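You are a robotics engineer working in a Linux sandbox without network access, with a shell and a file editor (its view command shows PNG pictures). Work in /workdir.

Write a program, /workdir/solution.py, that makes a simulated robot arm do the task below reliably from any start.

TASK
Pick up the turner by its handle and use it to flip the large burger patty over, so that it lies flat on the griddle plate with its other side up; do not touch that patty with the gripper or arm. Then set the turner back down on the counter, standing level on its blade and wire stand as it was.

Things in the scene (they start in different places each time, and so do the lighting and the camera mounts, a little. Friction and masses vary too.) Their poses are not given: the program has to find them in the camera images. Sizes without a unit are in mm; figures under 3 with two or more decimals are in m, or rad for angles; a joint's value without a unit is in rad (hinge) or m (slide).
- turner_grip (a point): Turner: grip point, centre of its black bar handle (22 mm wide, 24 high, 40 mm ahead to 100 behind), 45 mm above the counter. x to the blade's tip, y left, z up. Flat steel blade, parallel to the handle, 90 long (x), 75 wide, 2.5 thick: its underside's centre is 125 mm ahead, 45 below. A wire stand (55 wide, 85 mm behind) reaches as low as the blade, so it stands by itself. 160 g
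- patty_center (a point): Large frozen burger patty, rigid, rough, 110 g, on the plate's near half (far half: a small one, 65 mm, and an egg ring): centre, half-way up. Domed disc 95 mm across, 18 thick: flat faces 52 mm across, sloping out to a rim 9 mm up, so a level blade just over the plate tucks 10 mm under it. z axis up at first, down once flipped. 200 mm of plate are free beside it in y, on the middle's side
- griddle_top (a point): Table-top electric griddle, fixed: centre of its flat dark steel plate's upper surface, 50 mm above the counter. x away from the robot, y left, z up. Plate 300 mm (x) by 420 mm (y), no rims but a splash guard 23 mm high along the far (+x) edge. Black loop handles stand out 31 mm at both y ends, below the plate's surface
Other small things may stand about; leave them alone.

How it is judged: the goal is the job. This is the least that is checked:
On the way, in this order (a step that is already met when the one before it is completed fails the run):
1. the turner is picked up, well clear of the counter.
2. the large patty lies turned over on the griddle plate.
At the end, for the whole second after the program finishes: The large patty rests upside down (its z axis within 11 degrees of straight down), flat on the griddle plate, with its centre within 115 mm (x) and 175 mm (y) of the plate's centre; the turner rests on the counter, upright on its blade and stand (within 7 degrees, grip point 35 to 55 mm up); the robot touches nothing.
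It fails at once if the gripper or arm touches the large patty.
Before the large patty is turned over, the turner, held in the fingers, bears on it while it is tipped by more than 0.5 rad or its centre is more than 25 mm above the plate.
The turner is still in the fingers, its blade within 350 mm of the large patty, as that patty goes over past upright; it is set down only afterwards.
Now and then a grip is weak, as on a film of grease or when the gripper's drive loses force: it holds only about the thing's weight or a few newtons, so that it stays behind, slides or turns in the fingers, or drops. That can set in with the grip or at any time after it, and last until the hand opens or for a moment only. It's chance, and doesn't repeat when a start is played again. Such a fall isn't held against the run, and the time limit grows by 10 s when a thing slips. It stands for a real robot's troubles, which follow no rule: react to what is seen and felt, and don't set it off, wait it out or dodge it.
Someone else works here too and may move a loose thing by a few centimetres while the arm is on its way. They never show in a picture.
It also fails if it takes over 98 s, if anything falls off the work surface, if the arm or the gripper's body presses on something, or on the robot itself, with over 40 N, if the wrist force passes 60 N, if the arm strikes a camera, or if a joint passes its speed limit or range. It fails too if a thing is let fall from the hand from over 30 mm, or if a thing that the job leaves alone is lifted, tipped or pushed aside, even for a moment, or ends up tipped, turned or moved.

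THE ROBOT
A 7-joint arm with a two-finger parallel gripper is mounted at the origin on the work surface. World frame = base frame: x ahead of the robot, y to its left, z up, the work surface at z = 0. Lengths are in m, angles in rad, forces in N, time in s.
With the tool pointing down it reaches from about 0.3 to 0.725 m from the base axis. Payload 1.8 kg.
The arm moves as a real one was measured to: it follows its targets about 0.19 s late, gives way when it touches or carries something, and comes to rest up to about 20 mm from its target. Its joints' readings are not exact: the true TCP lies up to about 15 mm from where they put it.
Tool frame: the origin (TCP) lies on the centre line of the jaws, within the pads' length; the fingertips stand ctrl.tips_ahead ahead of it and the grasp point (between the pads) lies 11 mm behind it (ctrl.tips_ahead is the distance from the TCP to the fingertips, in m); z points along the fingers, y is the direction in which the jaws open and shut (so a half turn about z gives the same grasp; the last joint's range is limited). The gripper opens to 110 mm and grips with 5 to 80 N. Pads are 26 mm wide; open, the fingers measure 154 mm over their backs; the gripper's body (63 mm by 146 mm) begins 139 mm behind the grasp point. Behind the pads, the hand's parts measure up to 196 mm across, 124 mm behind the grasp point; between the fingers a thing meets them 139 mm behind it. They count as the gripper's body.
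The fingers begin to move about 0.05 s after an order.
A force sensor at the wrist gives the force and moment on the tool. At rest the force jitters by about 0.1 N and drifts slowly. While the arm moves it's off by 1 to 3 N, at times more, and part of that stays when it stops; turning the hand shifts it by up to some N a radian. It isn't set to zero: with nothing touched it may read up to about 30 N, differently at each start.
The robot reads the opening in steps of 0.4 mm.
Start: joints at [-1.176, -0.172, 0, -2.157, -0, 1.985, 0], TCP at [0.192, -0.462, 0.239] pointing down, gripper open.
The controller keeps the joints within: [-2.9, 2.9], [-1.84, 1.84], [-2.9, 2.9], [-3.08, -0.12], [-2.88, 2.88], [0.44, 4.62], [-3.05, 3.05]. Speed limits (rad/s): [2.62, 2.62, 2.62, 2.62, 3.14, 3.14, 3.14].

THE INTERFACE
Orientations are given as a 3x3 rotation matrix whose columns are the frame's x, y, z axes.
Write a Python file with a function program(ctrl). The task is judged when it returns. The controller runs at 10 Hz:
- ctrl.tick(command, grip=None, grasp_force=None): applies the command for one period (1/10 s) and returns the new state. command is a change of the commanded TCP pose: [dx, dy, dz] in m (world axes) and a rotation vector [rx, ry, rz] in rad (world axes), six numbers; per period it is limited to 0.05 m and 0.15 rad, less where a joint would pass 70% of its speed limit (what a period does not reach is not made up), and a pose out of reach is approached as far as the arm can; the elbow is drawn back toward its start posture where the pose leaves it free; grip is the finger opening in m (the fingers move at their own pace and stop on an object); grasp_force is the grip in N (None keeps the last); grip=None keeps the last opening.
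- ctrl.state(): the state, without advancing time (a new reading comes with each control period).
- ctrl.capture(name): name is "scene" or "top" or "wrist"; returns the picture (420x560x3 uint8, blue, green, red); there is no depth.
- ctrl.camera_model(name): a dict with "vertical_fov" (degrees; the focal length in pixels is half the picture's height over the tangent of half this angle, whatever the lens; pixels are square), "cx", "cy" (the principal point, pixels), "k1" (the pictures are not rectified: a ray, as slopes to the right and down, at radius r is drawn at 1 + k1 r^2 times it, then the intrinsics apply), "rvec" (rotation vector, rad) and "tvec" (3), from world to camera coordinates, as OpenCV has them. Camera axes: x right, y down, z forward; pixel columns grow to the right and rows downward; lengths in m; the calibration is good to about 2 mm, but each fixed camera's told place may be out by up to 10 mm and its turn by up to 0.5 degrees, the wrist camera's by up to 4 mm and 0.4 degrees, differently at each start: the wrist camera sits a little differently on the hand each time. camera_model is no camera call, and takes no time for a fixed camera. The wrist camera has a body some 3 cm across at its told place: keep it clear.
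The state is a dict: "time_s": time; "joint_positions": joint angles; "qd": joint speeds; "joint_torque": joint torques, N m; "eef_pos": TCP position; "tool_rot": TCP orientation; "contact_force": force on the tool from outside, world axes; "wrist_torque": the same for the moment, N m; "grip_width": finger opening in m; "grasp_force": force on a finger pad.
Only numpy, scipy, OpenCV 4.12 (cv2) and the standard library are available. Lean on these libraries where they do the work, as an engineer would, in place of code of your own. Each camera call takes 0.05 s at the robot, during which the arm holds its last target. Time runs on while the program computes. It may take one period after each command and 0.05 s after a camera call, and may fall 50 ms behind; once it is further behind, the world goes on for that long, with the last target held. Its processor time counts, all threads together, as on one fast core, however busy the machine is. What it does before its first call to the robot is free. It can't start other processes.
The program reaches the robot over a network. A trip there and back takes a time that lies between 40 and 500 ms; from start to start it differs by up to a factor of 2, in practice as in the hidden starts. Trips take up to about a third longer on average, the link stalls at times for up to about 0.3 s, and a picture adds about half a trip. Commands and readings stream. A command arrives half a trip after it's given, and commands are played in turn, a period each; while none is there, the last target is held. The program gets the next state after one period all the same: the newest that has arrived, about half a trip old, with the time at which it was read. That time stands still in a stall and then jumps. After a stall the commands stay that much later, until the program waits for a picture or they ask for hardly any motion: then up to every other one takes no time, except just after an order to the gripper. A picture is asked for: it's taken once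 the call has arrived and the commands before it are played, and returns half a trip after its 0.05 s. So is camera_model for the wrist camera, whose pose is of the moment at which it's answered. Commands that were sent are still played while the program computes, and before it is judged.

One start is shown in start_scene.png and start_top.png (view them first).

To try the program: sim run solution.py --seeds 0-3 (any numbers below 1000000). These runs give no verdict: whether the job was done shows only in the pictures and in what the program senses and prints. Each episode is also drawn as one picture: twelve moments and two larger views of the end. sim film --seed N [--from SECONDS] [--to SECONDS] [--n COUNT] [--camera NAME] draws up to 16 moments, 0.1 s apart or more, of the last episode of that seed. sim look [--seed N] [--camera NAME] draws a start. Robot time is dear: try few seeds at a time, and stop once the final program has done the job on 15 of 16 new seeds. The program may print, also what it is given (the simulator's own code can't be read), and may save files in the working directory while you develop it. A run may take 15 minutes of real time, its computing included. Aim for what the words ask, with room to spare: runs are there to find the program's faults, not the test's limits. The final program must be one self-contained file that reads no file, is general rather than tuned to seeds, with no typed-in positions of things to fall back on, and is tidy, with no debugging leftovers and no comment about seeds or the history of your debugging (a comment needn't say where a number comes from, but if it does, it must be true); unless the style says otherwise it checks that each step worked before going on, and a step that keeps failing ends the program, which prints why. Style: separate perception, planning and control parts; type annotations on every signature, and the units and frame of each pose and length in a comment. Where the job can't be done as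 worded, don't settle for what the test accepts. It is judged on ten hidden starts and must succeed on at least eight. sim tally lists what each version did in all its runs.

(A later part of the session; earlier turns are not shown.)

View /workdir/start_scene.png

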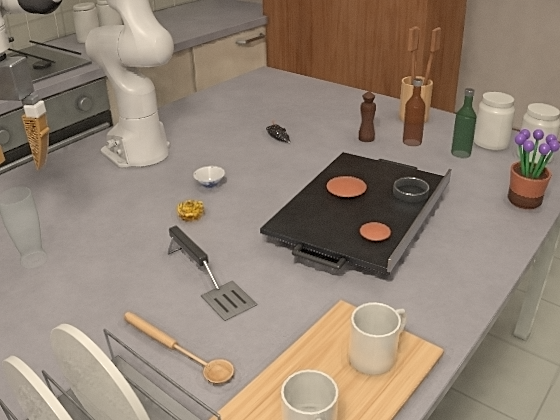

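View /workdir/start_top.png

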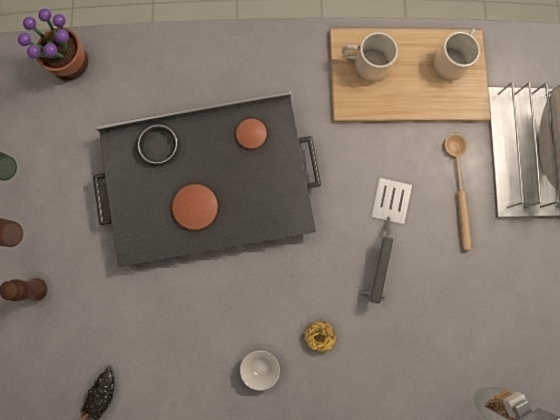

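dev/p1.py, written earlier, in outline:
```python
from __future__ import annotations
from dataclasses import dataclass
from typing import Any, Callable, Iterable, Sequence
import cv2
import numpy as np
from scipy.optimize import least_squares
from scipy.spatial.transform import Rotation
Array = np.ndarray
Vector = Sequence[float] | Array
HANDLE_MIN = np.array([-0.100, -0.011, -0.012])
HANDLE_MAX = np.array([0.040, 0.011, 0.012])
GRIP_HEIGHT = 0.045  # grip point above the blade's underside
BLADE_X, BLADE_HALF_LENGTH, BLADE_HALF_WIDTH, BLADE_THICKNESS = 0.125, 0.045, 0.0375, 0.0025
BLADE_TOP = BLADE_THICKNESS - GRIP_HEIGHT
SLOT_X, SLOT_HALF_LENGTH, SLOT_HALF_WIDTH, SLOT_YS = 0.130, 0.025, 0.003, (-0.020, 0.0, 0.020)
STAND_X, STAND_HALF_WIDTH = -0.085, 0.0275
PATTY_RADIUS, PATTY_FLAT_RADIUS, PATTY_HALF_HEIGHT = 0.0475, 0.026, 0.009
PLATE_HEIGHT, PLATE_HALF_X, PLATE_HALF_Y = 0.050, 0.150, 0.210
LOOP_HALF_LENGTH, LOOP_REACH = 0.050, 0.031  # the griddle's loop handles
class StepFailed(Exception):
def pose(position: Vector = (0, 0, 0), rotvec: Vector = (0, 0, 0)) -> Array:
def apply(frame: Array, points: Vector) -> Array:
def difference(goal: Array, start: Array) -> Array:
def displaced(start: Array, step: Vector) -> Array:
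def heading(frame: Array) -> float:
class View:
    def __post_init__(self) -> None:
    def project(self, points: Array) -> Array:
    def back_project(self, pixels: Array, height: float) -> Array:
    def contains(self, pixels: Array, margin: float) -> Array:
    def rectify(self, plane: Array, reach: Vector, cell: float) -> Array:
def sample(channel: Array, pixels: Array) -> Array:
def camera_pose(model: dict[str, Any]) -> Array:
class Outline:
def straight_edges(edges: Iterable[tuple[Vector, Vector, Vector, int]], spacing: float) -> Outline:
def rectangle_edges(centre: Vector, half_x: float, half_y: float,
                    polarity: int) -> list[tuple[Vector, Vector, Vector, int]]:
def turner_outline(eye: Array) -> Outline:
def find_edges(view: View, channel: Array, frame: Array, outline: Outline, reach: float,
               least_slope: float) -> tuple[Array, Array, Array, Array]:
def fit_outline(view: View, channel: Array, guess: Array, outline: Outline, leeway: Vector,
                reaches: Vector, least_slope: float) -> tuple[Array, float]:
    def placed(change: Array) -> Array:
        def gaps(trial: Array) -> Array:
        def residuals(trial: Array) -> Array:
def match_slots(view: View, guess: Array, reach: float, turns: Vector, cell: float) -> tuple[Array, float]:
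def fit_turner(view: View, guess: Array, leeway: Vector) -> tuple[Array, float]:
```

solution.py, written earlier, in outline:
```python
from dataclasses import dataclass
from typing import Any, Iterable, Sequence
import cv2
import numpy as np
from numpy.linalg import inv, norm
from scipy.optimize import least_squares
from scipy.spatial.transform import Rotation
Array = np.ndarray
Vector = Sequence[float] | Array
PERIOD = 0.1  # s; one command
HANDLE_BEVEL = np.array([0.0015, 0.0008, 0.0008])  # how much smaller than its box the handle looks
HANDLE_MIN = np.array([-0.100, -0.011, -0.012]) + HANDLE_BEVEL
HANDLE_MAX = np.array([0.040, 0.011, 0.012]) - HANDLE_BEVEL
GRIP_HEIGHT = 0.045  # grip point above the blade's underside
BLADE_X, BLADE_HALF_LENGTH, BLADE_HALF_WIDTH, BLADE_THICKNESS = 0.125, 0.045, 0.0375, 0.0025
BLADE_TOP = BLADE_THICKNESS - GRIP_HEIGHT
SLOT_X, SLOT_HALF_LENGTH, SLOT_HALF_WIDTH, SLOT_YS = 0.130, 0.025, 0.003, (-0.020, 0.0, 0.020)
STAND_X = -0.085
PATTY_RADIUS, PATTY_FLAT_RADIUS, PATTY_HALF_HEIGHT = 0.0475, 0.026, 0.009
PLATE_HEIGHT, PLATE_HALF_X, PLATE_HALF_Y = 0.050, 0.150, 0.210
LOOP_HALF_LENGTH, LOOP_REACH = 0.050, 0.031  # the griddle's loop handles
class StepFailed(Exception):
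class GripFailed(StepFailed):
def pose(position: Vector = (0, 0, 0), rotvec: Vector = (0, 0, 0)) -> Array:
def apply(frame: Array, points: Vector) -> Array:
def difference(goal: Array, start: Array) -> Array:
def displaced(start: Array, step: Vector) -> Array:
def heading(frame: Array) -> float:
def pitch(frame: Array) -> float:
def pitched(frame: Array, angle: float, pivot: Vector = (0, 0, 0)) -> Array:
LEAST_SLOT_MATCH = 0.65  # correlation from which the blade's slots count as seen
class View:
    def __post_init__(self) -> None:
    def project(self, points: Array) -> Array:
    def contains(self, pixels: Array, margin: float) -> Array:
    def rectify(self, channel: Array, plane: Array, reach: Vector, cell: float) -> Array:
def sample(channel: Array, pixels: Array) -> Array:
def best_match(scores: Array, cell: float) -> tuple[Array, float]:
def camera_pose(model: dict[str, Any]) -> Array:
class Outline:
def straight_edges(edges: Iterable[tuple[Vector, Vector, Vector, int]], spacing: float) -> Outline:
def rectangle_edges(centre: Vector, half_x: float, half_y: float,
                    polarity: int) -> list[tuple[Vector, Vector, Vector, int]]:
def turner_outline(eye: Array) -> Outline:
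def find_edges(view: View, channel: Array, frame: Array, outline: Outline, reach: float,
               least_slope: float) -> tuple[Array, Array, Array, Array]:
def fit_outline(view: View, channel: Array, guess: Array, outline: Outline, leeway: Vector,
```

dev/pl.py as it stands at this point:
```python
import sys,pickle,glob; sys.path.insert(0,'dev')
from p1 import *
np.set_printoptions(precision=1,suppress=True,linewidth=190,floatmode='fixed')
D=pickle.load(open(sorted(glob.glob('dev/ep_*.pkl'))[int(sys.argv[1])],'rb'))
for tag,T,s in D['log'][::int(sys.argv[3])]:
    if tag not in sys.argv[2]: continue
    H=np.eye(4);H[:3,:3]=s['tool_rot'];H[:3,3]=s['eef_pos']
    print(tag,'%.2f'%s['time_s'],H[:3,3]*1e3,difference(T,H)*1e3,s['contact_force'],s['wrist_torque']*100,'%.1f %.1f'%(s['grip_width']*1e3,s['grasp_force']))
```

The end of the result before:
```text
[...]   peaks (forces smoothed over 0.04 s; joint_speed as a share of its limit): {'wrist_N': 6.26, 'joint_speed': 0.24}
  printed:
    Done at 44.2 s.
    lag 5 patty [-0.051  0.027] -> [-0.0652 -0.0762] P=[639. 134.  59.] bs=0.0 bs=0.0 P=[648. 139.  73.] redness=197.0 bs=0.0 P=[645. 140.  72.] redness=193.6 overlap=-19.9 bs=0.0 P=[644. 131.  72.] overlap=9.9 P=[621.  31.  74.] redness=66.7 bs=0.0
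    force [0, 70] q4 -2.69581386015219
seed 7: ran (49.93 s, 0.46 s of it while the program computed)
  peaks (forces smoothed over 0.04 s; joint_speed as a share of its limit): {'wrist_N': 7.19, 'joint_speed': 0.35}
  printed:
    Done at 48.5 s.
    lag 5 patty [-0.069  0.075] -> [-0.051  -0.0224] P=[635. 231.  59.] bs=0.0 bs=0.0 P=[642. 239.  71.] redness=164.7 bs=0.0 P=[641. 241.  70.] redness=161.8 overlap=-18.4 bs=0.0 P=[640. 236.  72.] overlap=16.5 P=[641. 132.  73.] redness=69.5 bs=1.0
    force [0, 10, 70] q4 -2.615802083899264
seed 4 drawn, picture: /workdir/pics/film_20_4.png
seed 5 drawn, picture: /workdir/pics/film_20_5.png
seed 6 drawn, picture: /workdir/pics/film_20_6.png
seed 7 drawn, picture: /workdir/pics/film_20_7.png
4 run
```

View /workdir/pics/film_20_7.png

```bash
cd /workdir; sed -i 's/from p1 import/sys.path.insert(0,".");from solution import/' dev/pl.py; python3 dev/pl.py -4 pick_up,flip,set_down,withdraw 3
```

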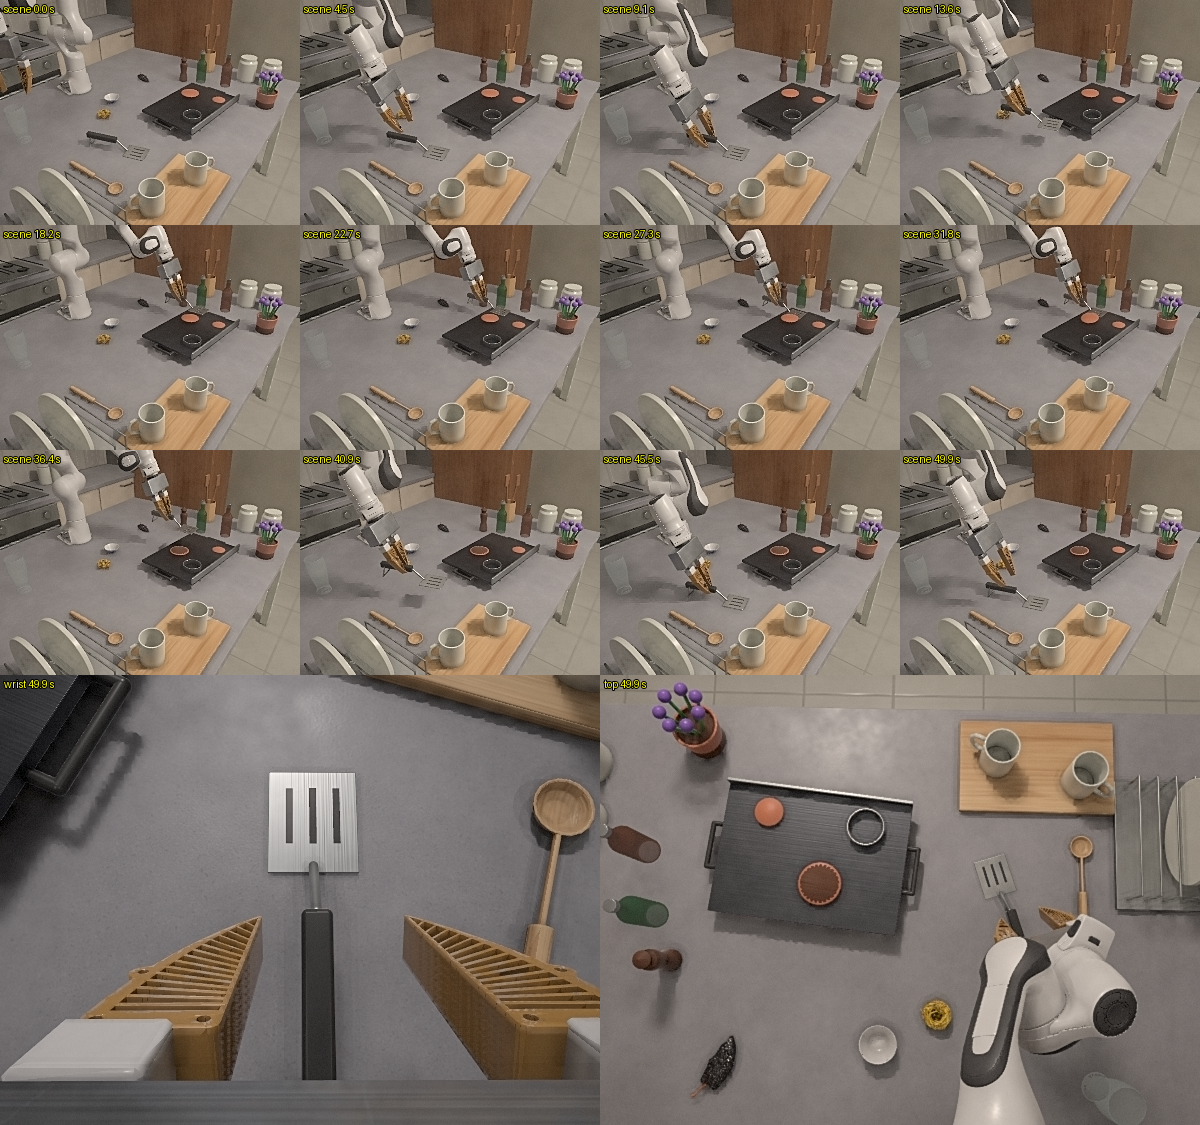

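```text
pick_up 1.40 [ 191.1 -458.7  235.3] [ 0.0 -0.0  0.0 -0.0 -0.0 -0.0] [  1.9 -10.5  -2.0] [-71.6  -6.8 -28.0] 110.5 0.0
pick_up 1.69 [ 191.1 -458.7  235.3] [ 17.7  11.4  -0.4 -15.4 -17.6  49.7] [  1.9 -10.5  -2.2] [-71.4  -7.6 -29.5] 107.4 0.0
pick_up 1.98 [ 191.5 -458.4  235.2] [ 62.8  40.4  -4.9 -55.4 -63.1 177.1] [  1.4 -11.0  -2.0] [-77.0  -0.7 -28.6] 80.3 0.0
pick_up 2.32 [ 218.1 -445.3  230.8] [  98.5   67.5  -15.2  -95.2 -117.3  281.9] [  1.4 -11.5  -2.3] [-74.3  -3.1 -27.7] 79.9 0.0
pick_up 2.54 [ 258.8 -422.0  226.5] [ 125.7   87.8  -37.9 -122.9 -149.8  369.1] [  2.3 -11.1  -2.0] [-68.4   6.8 -26.1] 79.9 0.0
pick_up 2.88 [ 331.0 -374.0  209.2] [ 115.8   79.9  -55.8 -114.5 -140.1  345.6] [  1.9 -11.0  -2.2] [-55.0  21.4 -21.7] 79.9 0.0
pick_up 3.21 [ 399.8 -323.4  180.3] [  92.5   58.6  -58.6  -87.2 -108.1  270.1] [  2.7 -11.0  -0.4] [-44.3  38.3 -19.7] 79.9 0.0
pick_up 3.47 [ 447.5 -287.8  152.2] [ 62.5  34.4 -44.1 -56.9 -70.9 174.0] [  0.6 -10.7  -2.8] [-46.2  55.1 -15.7] 79.9 0.0
pick_up 3.81 [ 491.2 -257.7  116.3] [ 18.8   4.3  -8.3 -21.5 -27.0  41.3] [  2.2 -10.3  -3.1] [-45.1  69.1 -13.0] 79.9 0.0
pick_up 4.62 [ 500.8 -251.0  103.7] [ 10.3  -3.2   3.8  -9.8 -18.6   2.8] [  2.1 -10.7  -2.0] [-49.3  72.9 -15.4] 79.9 0.0
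pick_up 4.94 [ 500.8 -251.0  103.8] [ 14.5  -6.8  -7.8  -9.9 -18.5  -4.4] [  1.9 -10.8  -1.9] [-50.0  74.6 -15.2] 79.9 0.0
pick_up 5.25 [ 501.6 -251.8  104.3] [ 18.6  -9.9 -39.6  -9.1 -16.2 -11.2] [  1.8 -10.5  -1.5] [-47.9  72.5 -14.5] 79.9 0.0
pick_up 5.57 [ 505.0 -254.6   92.0] [ 17.5  -9.0 -48.8  -8.1 -12.5  -6.7] [  2.1 -11.1  -2.0] [-50.8  73.6 -15.2] 79.9 0.0
pick_up 5.88 [ 507.9 -258.3   58.9] [ 14.6  -5.3 -15.7 -11.9 -13.9   1.4] [  1.3 -11.1  -1.9] [-47.5  77.5 -15.3] 79.9 0.0
pick_up 6.17 [ 510.9 -260.0   39.4] [ 11.6  -3.5   3.7 -12.9 -19.4   2.2] [  1.8 -11.0  -2.7] [-48.5  78.1 -14.4] 79.9 0.0
pick_up 6.44 [ 513.9 -260.0   40.7] [  8.6  -3.6   2.5 -11.6 -16.0   0.1] [  1.9 -10.3  -2.3] [-46.7  74.3 -14.6] 79.9 0.0
pick_up 6.77 [ 516.0 -260.0   42.1] [  6.5  -3.5   1.1  -8.7 -11.6  -1.2] [  1.5 -11.0  -2.3] [-46.6  76.3 -16.0] 79.9 0.0
pick_up 7.08 [ 520.5 -261.4   44.8] [ 2.0 -2.2 -1.6 -2.8 -2.4 -1.8] [  1.5 -10.7  -2.6] [-47.6  80.1 -15.3] 79.9 0.0
pick_up 7.37 [ 521.4 -262.4   44.5] [ 1.1 -1.2 -1.3 -1.5 -0.1 -0.3] [  1.6 -10.9  -2.6] [-49.0  81.5 -15.6] 79.9 0.0
pick_up 8.22 [ 522.9 -263.2   43.9] [-0.4 -0.3 -0.7 -1.9  2.7  1.3] [  1.5 -10.7  -2.5] [-45.7  82.3 -15.7] 79.9 0.0
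pick_up 8.54 [ 522.9 -263.2   43.9] [-0.4 -0.4 -0.7 -1.9  2.7  1.3] [  1.5 -10.4  -2.5] [-45.9  81.9 -17.0] 51.0 0.0
pick_up 8.85 [ 523.3 -263.0   44.0] [-0.9 -0.5 -0.8 -2.0  3.7  1.1] [  1.0 -10.5  -1.6] [-38.2 100.1 -10.3] 19.7 70.0
pick_up 9.74 [ 523.3 -263.2   44.0] [-0.8 -0.4 10.1 -3.5  4.5  2.3] [  1.5 -10.7  -1.9] [-48.6  91.8 -12.3] 19.7 70.0
pick_up 10.08 [ 523.3 -263.2   44.0] [-0.9 -0.3 51.7 -3.3  4.6  2.0] [  1.1 -10.9  -2.6] [-44.0 110.3 -19.9] 19.7 70.0
pick_up 10.37 [ 527.5 -265.4   49.9] [-5.0  1.9 87.4  6.7  8.0 -7.9] [  1.5 -10.5  -4.7] [-35.6 100.9 -15.9] 19.7 70.0
pick_up 10.67 [ 531.4 -271.0   89.0] [-8.9  7.5 59.2  8.8 10.7 -8.7] [  2.2 -10.2  -4.2] [-41.5  96.0 -17.8] 19.7 70.0
pick_up 10.97 [ 531.6 -270.1  133.9] [-9.1  6.5 14.3 10.5 17.4 -8.6] [  2.0 -10.4  -2.6] [-41.8  94.2 -16.7] 19.7 70.0
flip 11.83 [ 529.7 -268.9  142.2] [-9.1 23.0  6.0  3.4 17.3 -6.0] [  2.0 -10.4  -4.2] [-42.0  99.4 -17.5] 19.7 70.0
flip 12.11 [ 530.1 -268.1  142.2] [-14.2  67.8   5.7  -9.5  19.8  -1.6] [  2.2 -11.1  -4.0] [-47.5 101.0 -21.4] 19.7 70.0
flip 12.43 [ 530.7 -246.8  138.4] [-21.4 108.7   8.5 -29.2   9.7   0.5] [  2.1 -11.8  -4.0] [-53.5  93.9 -20.3] 19.7 70.0
flip 12.71 [ 526.8 -196.8  137.2] [-24.7 126.5   7.9 -44.1  -2.4  -0.9] [  1.4 -10.9  -4.4] [-46.8  91.0 -14.1] 19.7 70.0
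flip 13.03 [ 519.1 -126.0  137.3] [-23.6 118.0   5.6 -42.8  -6.4  -2.5] [  1.1 -11.3  -3.8] [-41.5  87.7 -13.9] 19.7 70.0
flip 13.35 [512.3 -54.5 136.9] [-21.5  92.1   4.0 -34.3   3.8  -7.3] [ 1.2 -9.7 -3.9] [-24.7  92.5  -9.4] 19.7 70.0
flip 13.63 [505.1  -2.8 135.3] [-16.2  58.0   4.7 -23.2   5.8 -10.1] [  1.6 -10.4  -4.4] [-23.2  90.2 -12.8] 19.7 70.0
flip 13.93 [496.7  38.2 132.8] [ -7.8  17.1   7.2  -8.2   3.9 -13.2] [  2.3 -10.2  -3.4] [-12.3  90.9  -9.1] 19.7 70.0
flip 14.78 [493.0  47.9 133.2] [-1.4  6.0  6.4  5.6  7.1  5.2] [  1.5 -10.7  -3.9] [-17.8  91.7 -12.1] 19.7 70.0
flip 15.03 [493.0  48.0 133.2] [ 8.2  1.4 -3.5  5.6  7.3 54.2] [  1.6 -10.5  -3.7] [-15.1  94.5 -11.0] 19.7 70.0
flip 15.40 [494.4  41.7 134.8] [ 14.7   3.7 -23.0  18.4   8.3  80.6] [  1.9 -10.8  -3.8] [-16.1  89.3 -11.1] 19.7 70.0
flip 15.67 [498.8  36.5 125.4] [ 11.1   8.6 -15.6  25.3   4.7  50.5] [  2.0 -11.6  -3.7] [-21.4  90.0 -12.1] 19.7 70.0
flip 16.00 [503.5  35.7 106.8] [ 6.4  9.4  3.0 22.4 -7.3  3.5] [  1.6 -11.4  -4.0] [-24.3  95.8  -8.3] 19.7 70.0
flip 16.30 [506.5  33.1 105.3] [ 3.4 12.0  4.5 22.8 -7.8  1.0] [  2.1 -10.9  -3.8] [-23.9  89.6  -7.9] 19.7 70.0
flip 16.61 [507.3  33.1 106.4] [ 2.6 12.0  3.3 22.3 -4.5  0.9] [  2.1 -11.1  -4.1] [-25.3  91.6 -11.1] 19.7 70.0
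flip 16.88 [509.6  38.6 109.0] [ 0.2  6.5  0.8 14.1  1.1 -1.9] [  1.8 -11.0  -3.7] [-27.2  93.7  -7.9] 19.7 70.0
flip 17.18 [510.2  43.0 109.8] [-0.4  2.1 -0.0  6.7  3.1 -3.2] [  1.9 -10.9  -3.7] [-27.8  95.9 -10.8] 19.7 70.0
flip 17.48 [510.6  45.2 110.0] [-0.7 -0.1 -0.2  0.1  3.5 -2.4] [  1.7 -10.8  -4.2] [-29.7  94.9 -10.1] 19.7 70.0
flip 18.38 [510.6  47.0 109.6] [-0.7 -1.9 -0.5 -8.2  3.5 -0.3] [  1.7 -10.8  -4.2] [-32.1  94.8  -9.2] 19.7 70.0
flip 18.66 [510.6  47.0 109.6] [-0.7 -1.9 -2.3 -8.3  3.5 -0.3] [  1.7 -11.0  -4.1] [-33.6  93.9  -9.3] 19.7 70.0
flip 18.98 [510.3  46.6 108.7] [-0.4 -1.6 -3.1 -6.7  3.0 -0.1] [  1.8 -10.9  -3.7] [-30.9  95.6 -10.1] 19.7 70.0
flip 19.26 [509.9  46.3 107.2] [-0.1 -1.3 -3.4 -5.7  1.5  0.5] [  1.6 -10.9  -3.5] [-28.3  94.9  -9.8] 19.7 70.0
flip 19.57 [509.6  46.0 105.4] [ 0.3 -0.9 -3.5 -4.3 -0.1  1.3] [  2.2 -10.9  -3.4] [-29.6  90.4 -10.8] 19.7 70.0
flip 19.86 [509.3  45.6 103.7] [ 0.6 -0.5 -3.5 -2.9 -1.7  2.1] [  1.9 -10.8  -3.4] [-28.3  91.4  -9.6] 19.7 70.0
flip 20.17 [509.0  45.3 101.9] [ 0.8 -0.2 -3.5 -1.7 -2.7  2.8] [  1.9 -10.8  -3.6] [-27.0  91.1  -8.3] 19.7 70.0
flip 20.47 [509.0  45.3 100.2] [ 0.8 -0.2 -3.6 -1.6 -2.7  2.8] [  1.8 -10.7  -3.6] [-28.3  91.3  -9.8] 19.7 70.0
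flip 20.77 [509.0  45.3  98.4] [ 0.8 -0.2 -3.6 -1.5 -2.7  2.9] [  2.0 -11.1  -3.5] [-30.0  92.1  -8.9] 19.7 70.0
flip 21.05 [509.2  45.3  96.9] [ 0.7 -0.2 -4.0 -1.6 -2.2  3.0] [  1.5 -11.1  -2.8] [-32.6  87.9 -11.5] 19.7 70.0
flip 21.38 [509.8  45.3  96.4] [ 0.2  1.9 -3.0 -1.2  0.8  3.0] [  1.6 -11.0  -1.9] [-31.9  86.4 -13.1] 19.7 70.0
flip 21.68 [510.1  45.4  96.1] [ 0.3  8.2  0.5 -0.5  3.2  2.9] [  1.0 -10.8  -1.4] [-33.7  89.5 -15.5] 19.7 70.0
flip 21.97 [510.7  47.7  96.2] [-0.2  8.2  1.4 -3.2  4.3  2.7] [  2.0 -11.5  -3.4] [-38.2  86.5 -14.2] 19.7 70.0
flip 22.27 [512.0  56.9  97.2] [-0.9  2.5  0.4 -8.5  7.8 -4.9] [  1.8 -10.3  -3.6] [-27.7  95.3 -10.3] 19.7 70.0
flip 22.57 [512.5  60.1  97.6] [ -0.5   5.4   0.1 -11.5   9.0  -6.5] [  1.7 -11.3  -3.8] [-35.6  97.7 -10.9] 19.7 70.0
flip 22.85 [512.8  64.6  97.3] [  0.3   7.9   0.4 -14.3   8.1  -5.8] [  1.7 -10.8  -3.9] [-31.3  94.8 -10.0] 19.7 70.0
flip 23.18 [513.0  69.6  97.6] [  1.1   9.0  -0.0 -10.8   4.6  -2.6] [  1.5 -11.0  -3.9] [-34.1  95.4 -10.0] 19.7 70.0
flip 23.48 [513.5  75.5  97.6] [ 1.1  6.6  0.0 -6.1  1.3 -1.0] [  1.7 -10.7  -3.6] [-29.8  94.6 -10.1] 19.7 70.0
flip 23.76 [514.0  80.3  97.7] [ 0.6  2.0 -0.0 -2.3 -0.8  0.4] [  1.7 -11.4  -4.1] [-37.2  97.3 -14.2] 19.7 70.0
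flip 24.06 [514.3  82.4  97.2] [ 0.3 -0.1  0.5  0.1 -2.6  2.3] [  1.3 -11.4  -3.7] [-43.3 103.7 -17.8] 19.7 70.0
flip 24.37 [514.3  82.5  97.2] [ 0.3 -0.2  0.4  0.5 -2.7  2.5] [  1.1 -11.7  -3.8] [-42.2 103.5 -16.4] 19.7 70.0
flip 25.24 [514.3  82.6  97.3] [ 0.3 -0.2  0.6  0.3 -2.8  2.6] [  1.2 -11.6  -3.9] [-42.0 102.6 -18.8] 19.7 70.0
flip 25.57 [514.3  82.6  97.3] [ 0.4  0.3  3.2  0.3 -2.8  2.6] [  1.2 -11.6  -3.7] [-43.0 102.6 -17.0] 19.7 70.0
flip 25.85 [514.4  82.6  97.4] [ 0.5  1.5  8.5 -0.1 -2.7  2.5] [  1.3 -11.6  -4.1] [-40.4 107.0 -17.2] 19.7 70.0
flip 26.17 [515.0  82.7  98.4] [ 0.3  3.9 15.0  1.5 -3.2  2.7] [  1.3 -11.5  -4.4] [-40.7 108.9 -19.2] 19.7 70.0
flip 26.48 [517.6  83.6 101.6] [-1.7  7.5 21.1  5.9 -1.7  2.3] [  1.7 -11.2  -4.8] [-41.4 109.2 -20.8] 19.7 70.0
flip 26.72 [519.8  86.3 106.7] [-2.8 11.9 29.2  4.4  0.3  9.5] [  1.7 -11.6  -4.4] [-43.3 107.1 -21.6] 19.7 70.0
flip 27.06 [520.9  92.5 121.2] [-2.3 15.9 27.5  2.4  3.1 13.7] [  2.4 -11.9  -5.0] [-45.1 108.5 -21.7] 19.7 70.0
flip 27.37 [520.7 100.9 138.3] [-0.2 20.2 21.4  3.0  4.6  9.8] [  1.6 -11.1  -4.8] [-37.9 107.3 -18.3] 19.7 70.0
flip 27.67 [521.1 111.3 153.3] [ 1.6 24.3 14.8  3.6  6.6  3.7] [  1.4 -11.6  -3.7] [-39.8 106.5 -17.1] 19.7 70.0
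flip 27.94 [522.5 122.2 163.9] [ 2.4 28.3  9.5  2.6  7.3  0.3] [  1.9 -11.1  -3.9] [-38.3 101.3 -17.3] 19.7 70.0
flip 28.26 [524.1 137.1 174.3] [  3.0  27.4   1.6   4.1   7.1 -10.5] [  1.8 -10.5  -4.3] [-35.1  96.5 -13.5] 19.7 70.0
flip 28.55 [524.3 149.9 181.9] [  4.6  26.6  -5.6   7.9   7.8 -22.4] [  1.6 -10.9  -3.7] [-32.6  94.7 -11.8] 19.7 70.0
flip 28.85 [525.1 165.7 184.1] [  5.2  19.6  -8.6   4.9   6.3 -21.6] [  2.0 -10.8  -3.8] [-31.2  94.9  -8.6] 19.7 70.0
flip 29.17 [526.5 180.5 180.1] [  4.6  10.0  -5.4  -4.3  -1.6 -10.6] [  1.3 -11.3  -3.6] [-32.2  90.9  -8.9] 19.7 70.0
flip 29.46 [528.0 191.9 175.8] [  3.1  -1.7  -0.8 -12.4  -9.2  -1.3] [  1.5 -10.6  -3.8] [-29.6  91.2  -7.1] 19.7 70.0
flip 29.73 [529.0 197.5 172.9] [ -0.0 -20.9   6.6 -14.6 -13.1   3.5] [  1.1 -11.2  -3.4] [-31.3  93.3  -5.3] 19.7 70.0
flip 30.07 [530.0 196.6 172.5] [ -3.1 -33.5  11.6 -13.4 -12.9   7.5] [  1.5 -10.5  -3.5] [-23.1  90.8  -7.8] 19.7 70.0
flip 30.36 [534.5 185.1 173.9] [ -7.8 -23.3  10.6 -15.2 -12.3  25.5] [  1.7 -10.3  -4.0] [-27.1  88.0  -9.6] 19.7 70.0
set_down 31.22 [535.1 173.1 180.3] [ -8.4 -13.0   4.2 -10.0  -7.4  25.6] [  1.9 -10.6  -4.1] [-26.2  88.6  -8.7] 19.7 70.0
set_down 31.51 [535.2 172.9 180.3] [ -8.7 -36.3   4.0  -4.7  -8.7  18.0] [  1.8 -10.6  -4.0] [-27.0  89.1  -9.2] 19.7 70.0
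set_down 31.78 [535.2 168.4 180.0] [ -9.0 -77.5   3.5   7.0 -12.8   5.9] [  1.4 -10.7  -3.9] [-22.7  90.2  -7.0] 19.7 70.0
set_down 32.10 [533.7 141.8 179.7] [  -8.1 -111.7    1.3   29.5  -24.8   -2.9] [  1.5 -10.3  -4.4] [-17.8  85.1  -6.8] 19.7 70.0
set_down 32.42 [534.1  86.2 179.6] [  -9.0 -125.1   -3.1   43.2  -29.5   -7.3] [ 1.6 -9.7 -3.6] [-18.9  84.4  -6.8] 19.7 70.0
set_down 32.72 [532.6  23.3 177.0] [  -8.0 -132.3   -6.9   43.7  -33.9   -9.6] [  1.4 -10.6  -4.9] [-24.5  84.0  -8.7] 19.7 70.0
set_down 33.03 [529.1 -50.1 172.1] [  -5.1 -123.2   -9.7   36.4  -36.4   -7.1] [  1.7 -10.6  -4.4] [-30.9  80.2 -11.1] 19.7 70.0
set_down 33.31 [ 523.9 -109.6  169.4] [  -0.3 -115.3  -14.4   25.8  -33.7   -5.8] [  2.1 -10.9  -3.9] [-37.2  84.2 -13.8] 19.7 70.0
set_down 33.60 [ 516.6 -164.7  161.9] [  6.7 -91.8 -11.8   4.9 -27.2  -0.1] [  2.2 -10.8  -3.6] [-40.8  91.5 -14.5] 19.7 70.0
set_down 33.90 [ 515.3 -210.7  154.4] [  8.0 -52.5  -5.4 -12.1 -22.8  11.5] [  1.8 -11.5  -4.0] [-47.4  88.8 -18.1] 19.7 70.0
set_down 34.20 [ 516.7 -239.4  149.3] [  6.6 -23.8  -0.3 -17.9 -22.0  19.0] [  1.9 -11.1  -3.3] [-49.3  87.2 -17.5] 19.7 70.0
set_down 35.12 [ 518.1 -246.9  147.5] [  5.1 -16.3   0.4 -15.9 -23.7  19.2] [  1.6 -10.7  -3.8] [-43.0  92.4 -15.0] 19.7 70.0
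set_down 35.48 [ 518.3 -246.7  147.6] [  5.0 -16.5 -10.2 -16.2 -23.4  19.2] [  1.7 -10.6  -3.8] [-42.8  90.9 -14.9] 19.7 70.0
set_down 35.79 [ 518.5 -246.6  146.1] [  4.8 -16.6 -36.2 -17.3 -23.3  19.1] [  1.4 -10.6  -3.7] [-43.0  91.5 -14.1] 19.7 70.0
set_down 36.10 [ 521.3 -247.5  134.8] [  2.0 -15.7 -60.5 -19.0 -21.0  19.1] [  2.3 -10.5  -3.4] [-44.3  85.1 -17.3] 19.7 70.0
set_down 36.38 [ 522.8 -246.6  108.4] [  0.5 -16.6 -52.4 -23.2 -18.4  18.8] [  1.8 -11.4  -3.5] [-47.0  89.6 -15.5] 19.7 70.0
set_down 36.68 [ 521.9 -245.5   73.2] [  1.4 -17.7 -17.2 -24.3 -21.5  18.2] [  1.5 -11.4  -4.1] [-45.9  91.9 -16.1] 19.7 70.0
set_down 36.99 [ 519.7 -245.6   55.0] [  3.6 -17.6   0.9 -21.3 -25.9  16.3] [  1.6 -10.7  -4.5] [-44.9  93.4 -15.9] 19.7 70.0
set_down 37.19 [ 519.9 -246.2   54.5] [  3.4 -17.0   1.4 -21.2 -24.4  17.5] [  1.7 -10.8  -3.9] [-47.1  90.7 -16.1] 19.7 70.0
set_down 37.60 [ 520.8 -247.8   55.3] [  2.5 -15.4   0.7 -18.7 -18.6  14.4] [  1.8 -10.7  -3.7] [-43.6  87.3 -16.6] 19.7 70.0
set_down 37.91 [ 520.9 -255.4   57.4] [  2.4  -7.8  -1.4 -10.1  -7.2   7.1] [  1.6 -10.8  -3.5] [-45.3  95.3 -17.3] 19.7 70.0
set_down 38.17 [ 521.5 -259.8   57.9] [ 1.8 -3.4 -1.9 -4.6 -1.7  1.3] [  1.4 -10.4  -3.9] [-41.1  98.1 -16.7] 19.7 70.0
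set_down 38.49 [ 522.5 -263.4   57.7] [ 0.8  0.2 -2.9  0.2  3.2 -3.2] [  2.0 -11.3  -3.9] [-45.7  97.7 -18.5] 19.7 70.0
set_down 38.80 [ 523.5 -265.2   56.6] [-0.2  2.0 -5.5  1.6  4.4 -3.9] [  1.5 -11.0  -3.8] [-44.2 101.0 -16.6] 19.7 70.0
set_down 39.10 [ 524.2 -264.9   55.7] [-0.9  1.8 -8.1  1.3  5.4 -3.8] [  1.8 -11.0  -3.8] [-42.9  98.6 -17.9] 19.7 70.0
set_down 39.41 [ 523.9 -265.0   52.3] [-0.6  1.8 -8.3  1.8  4.5 -3.1] [  1.5 -10.8  -3.6] [-42.6 100.6 -16.7] 19.7 70.0
set_down 39.68 [ 523.8 -265.2   48.8] [-0.5  2.0 -8.4  2.8  3.3 -4.3] [  1.5 -10.6  -3.6] [-43.4  99.7 -16.7] 19.7 70.0
set_down 39.98 [ 523.8 -265.2   45.4] [-0.5  2.0 -8.7  3.0  3.3 -4.6] [  1.5 -10.8  -3.4] [-41.9  99.9 -17.2] 19.7 70.0
set_down 40.30 [ 524.1 -265.4   44.2] [ -0.8   2.2 -11.0   2.2   5.2  -4.7] [  0.1 -10.4  -0.5] [-31.0 139.6 -18.8] 19.7 70.0
set_down 40.61 [ 524.6 -265.8   44.1] [ -1.3   2.6 -10.9   2.2   8.2  -5.0] [-0.9 -9.9  2.4] [-23.5 166.6 -19.0] 19.7 70.0
set_down 40.88 [ 525.4 -266.2   43.6] [ -2.1   3.1 -10.5   3.8  11.5  -5.2] [  1.5 -11.1  -1.1] [-46.9  81.2 -15.5] 31.3 0.0
withdraw 41.19 [ 525.5 -266.0   36.7] [-2.2  2.8  9.0  5.2  9.3 -3.6] [  2.1 -10.7  -2.0] [-42.4  81.6 -17.7] 79.9 0.0
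withdraw 41.50 [ 526.3 -266.5   36.9] [-3.0  3.3 50.9  4.1 11.7 -2.0] [  1.9 -10.6  -1.9] [-43.4  81.3 -19.0] 79.9 0.0
withdraw 41.79 [ 529.1 -267.9   39.6] [-5.8  4.7 73.6 10.6 14.5 -9.5] [  1.6 -10.6  -2.9] [-40.1  88.8 -15.1] 79.9 0.0
withdraw 42.11 [ 535.2 -275.9   72.7] [-11.9  12.7  40.5  23.5  21.5 -12.5] [  1.2 -10.8  -2.9] [-46.7  86.2 -18.0] 79.9 0.0
```

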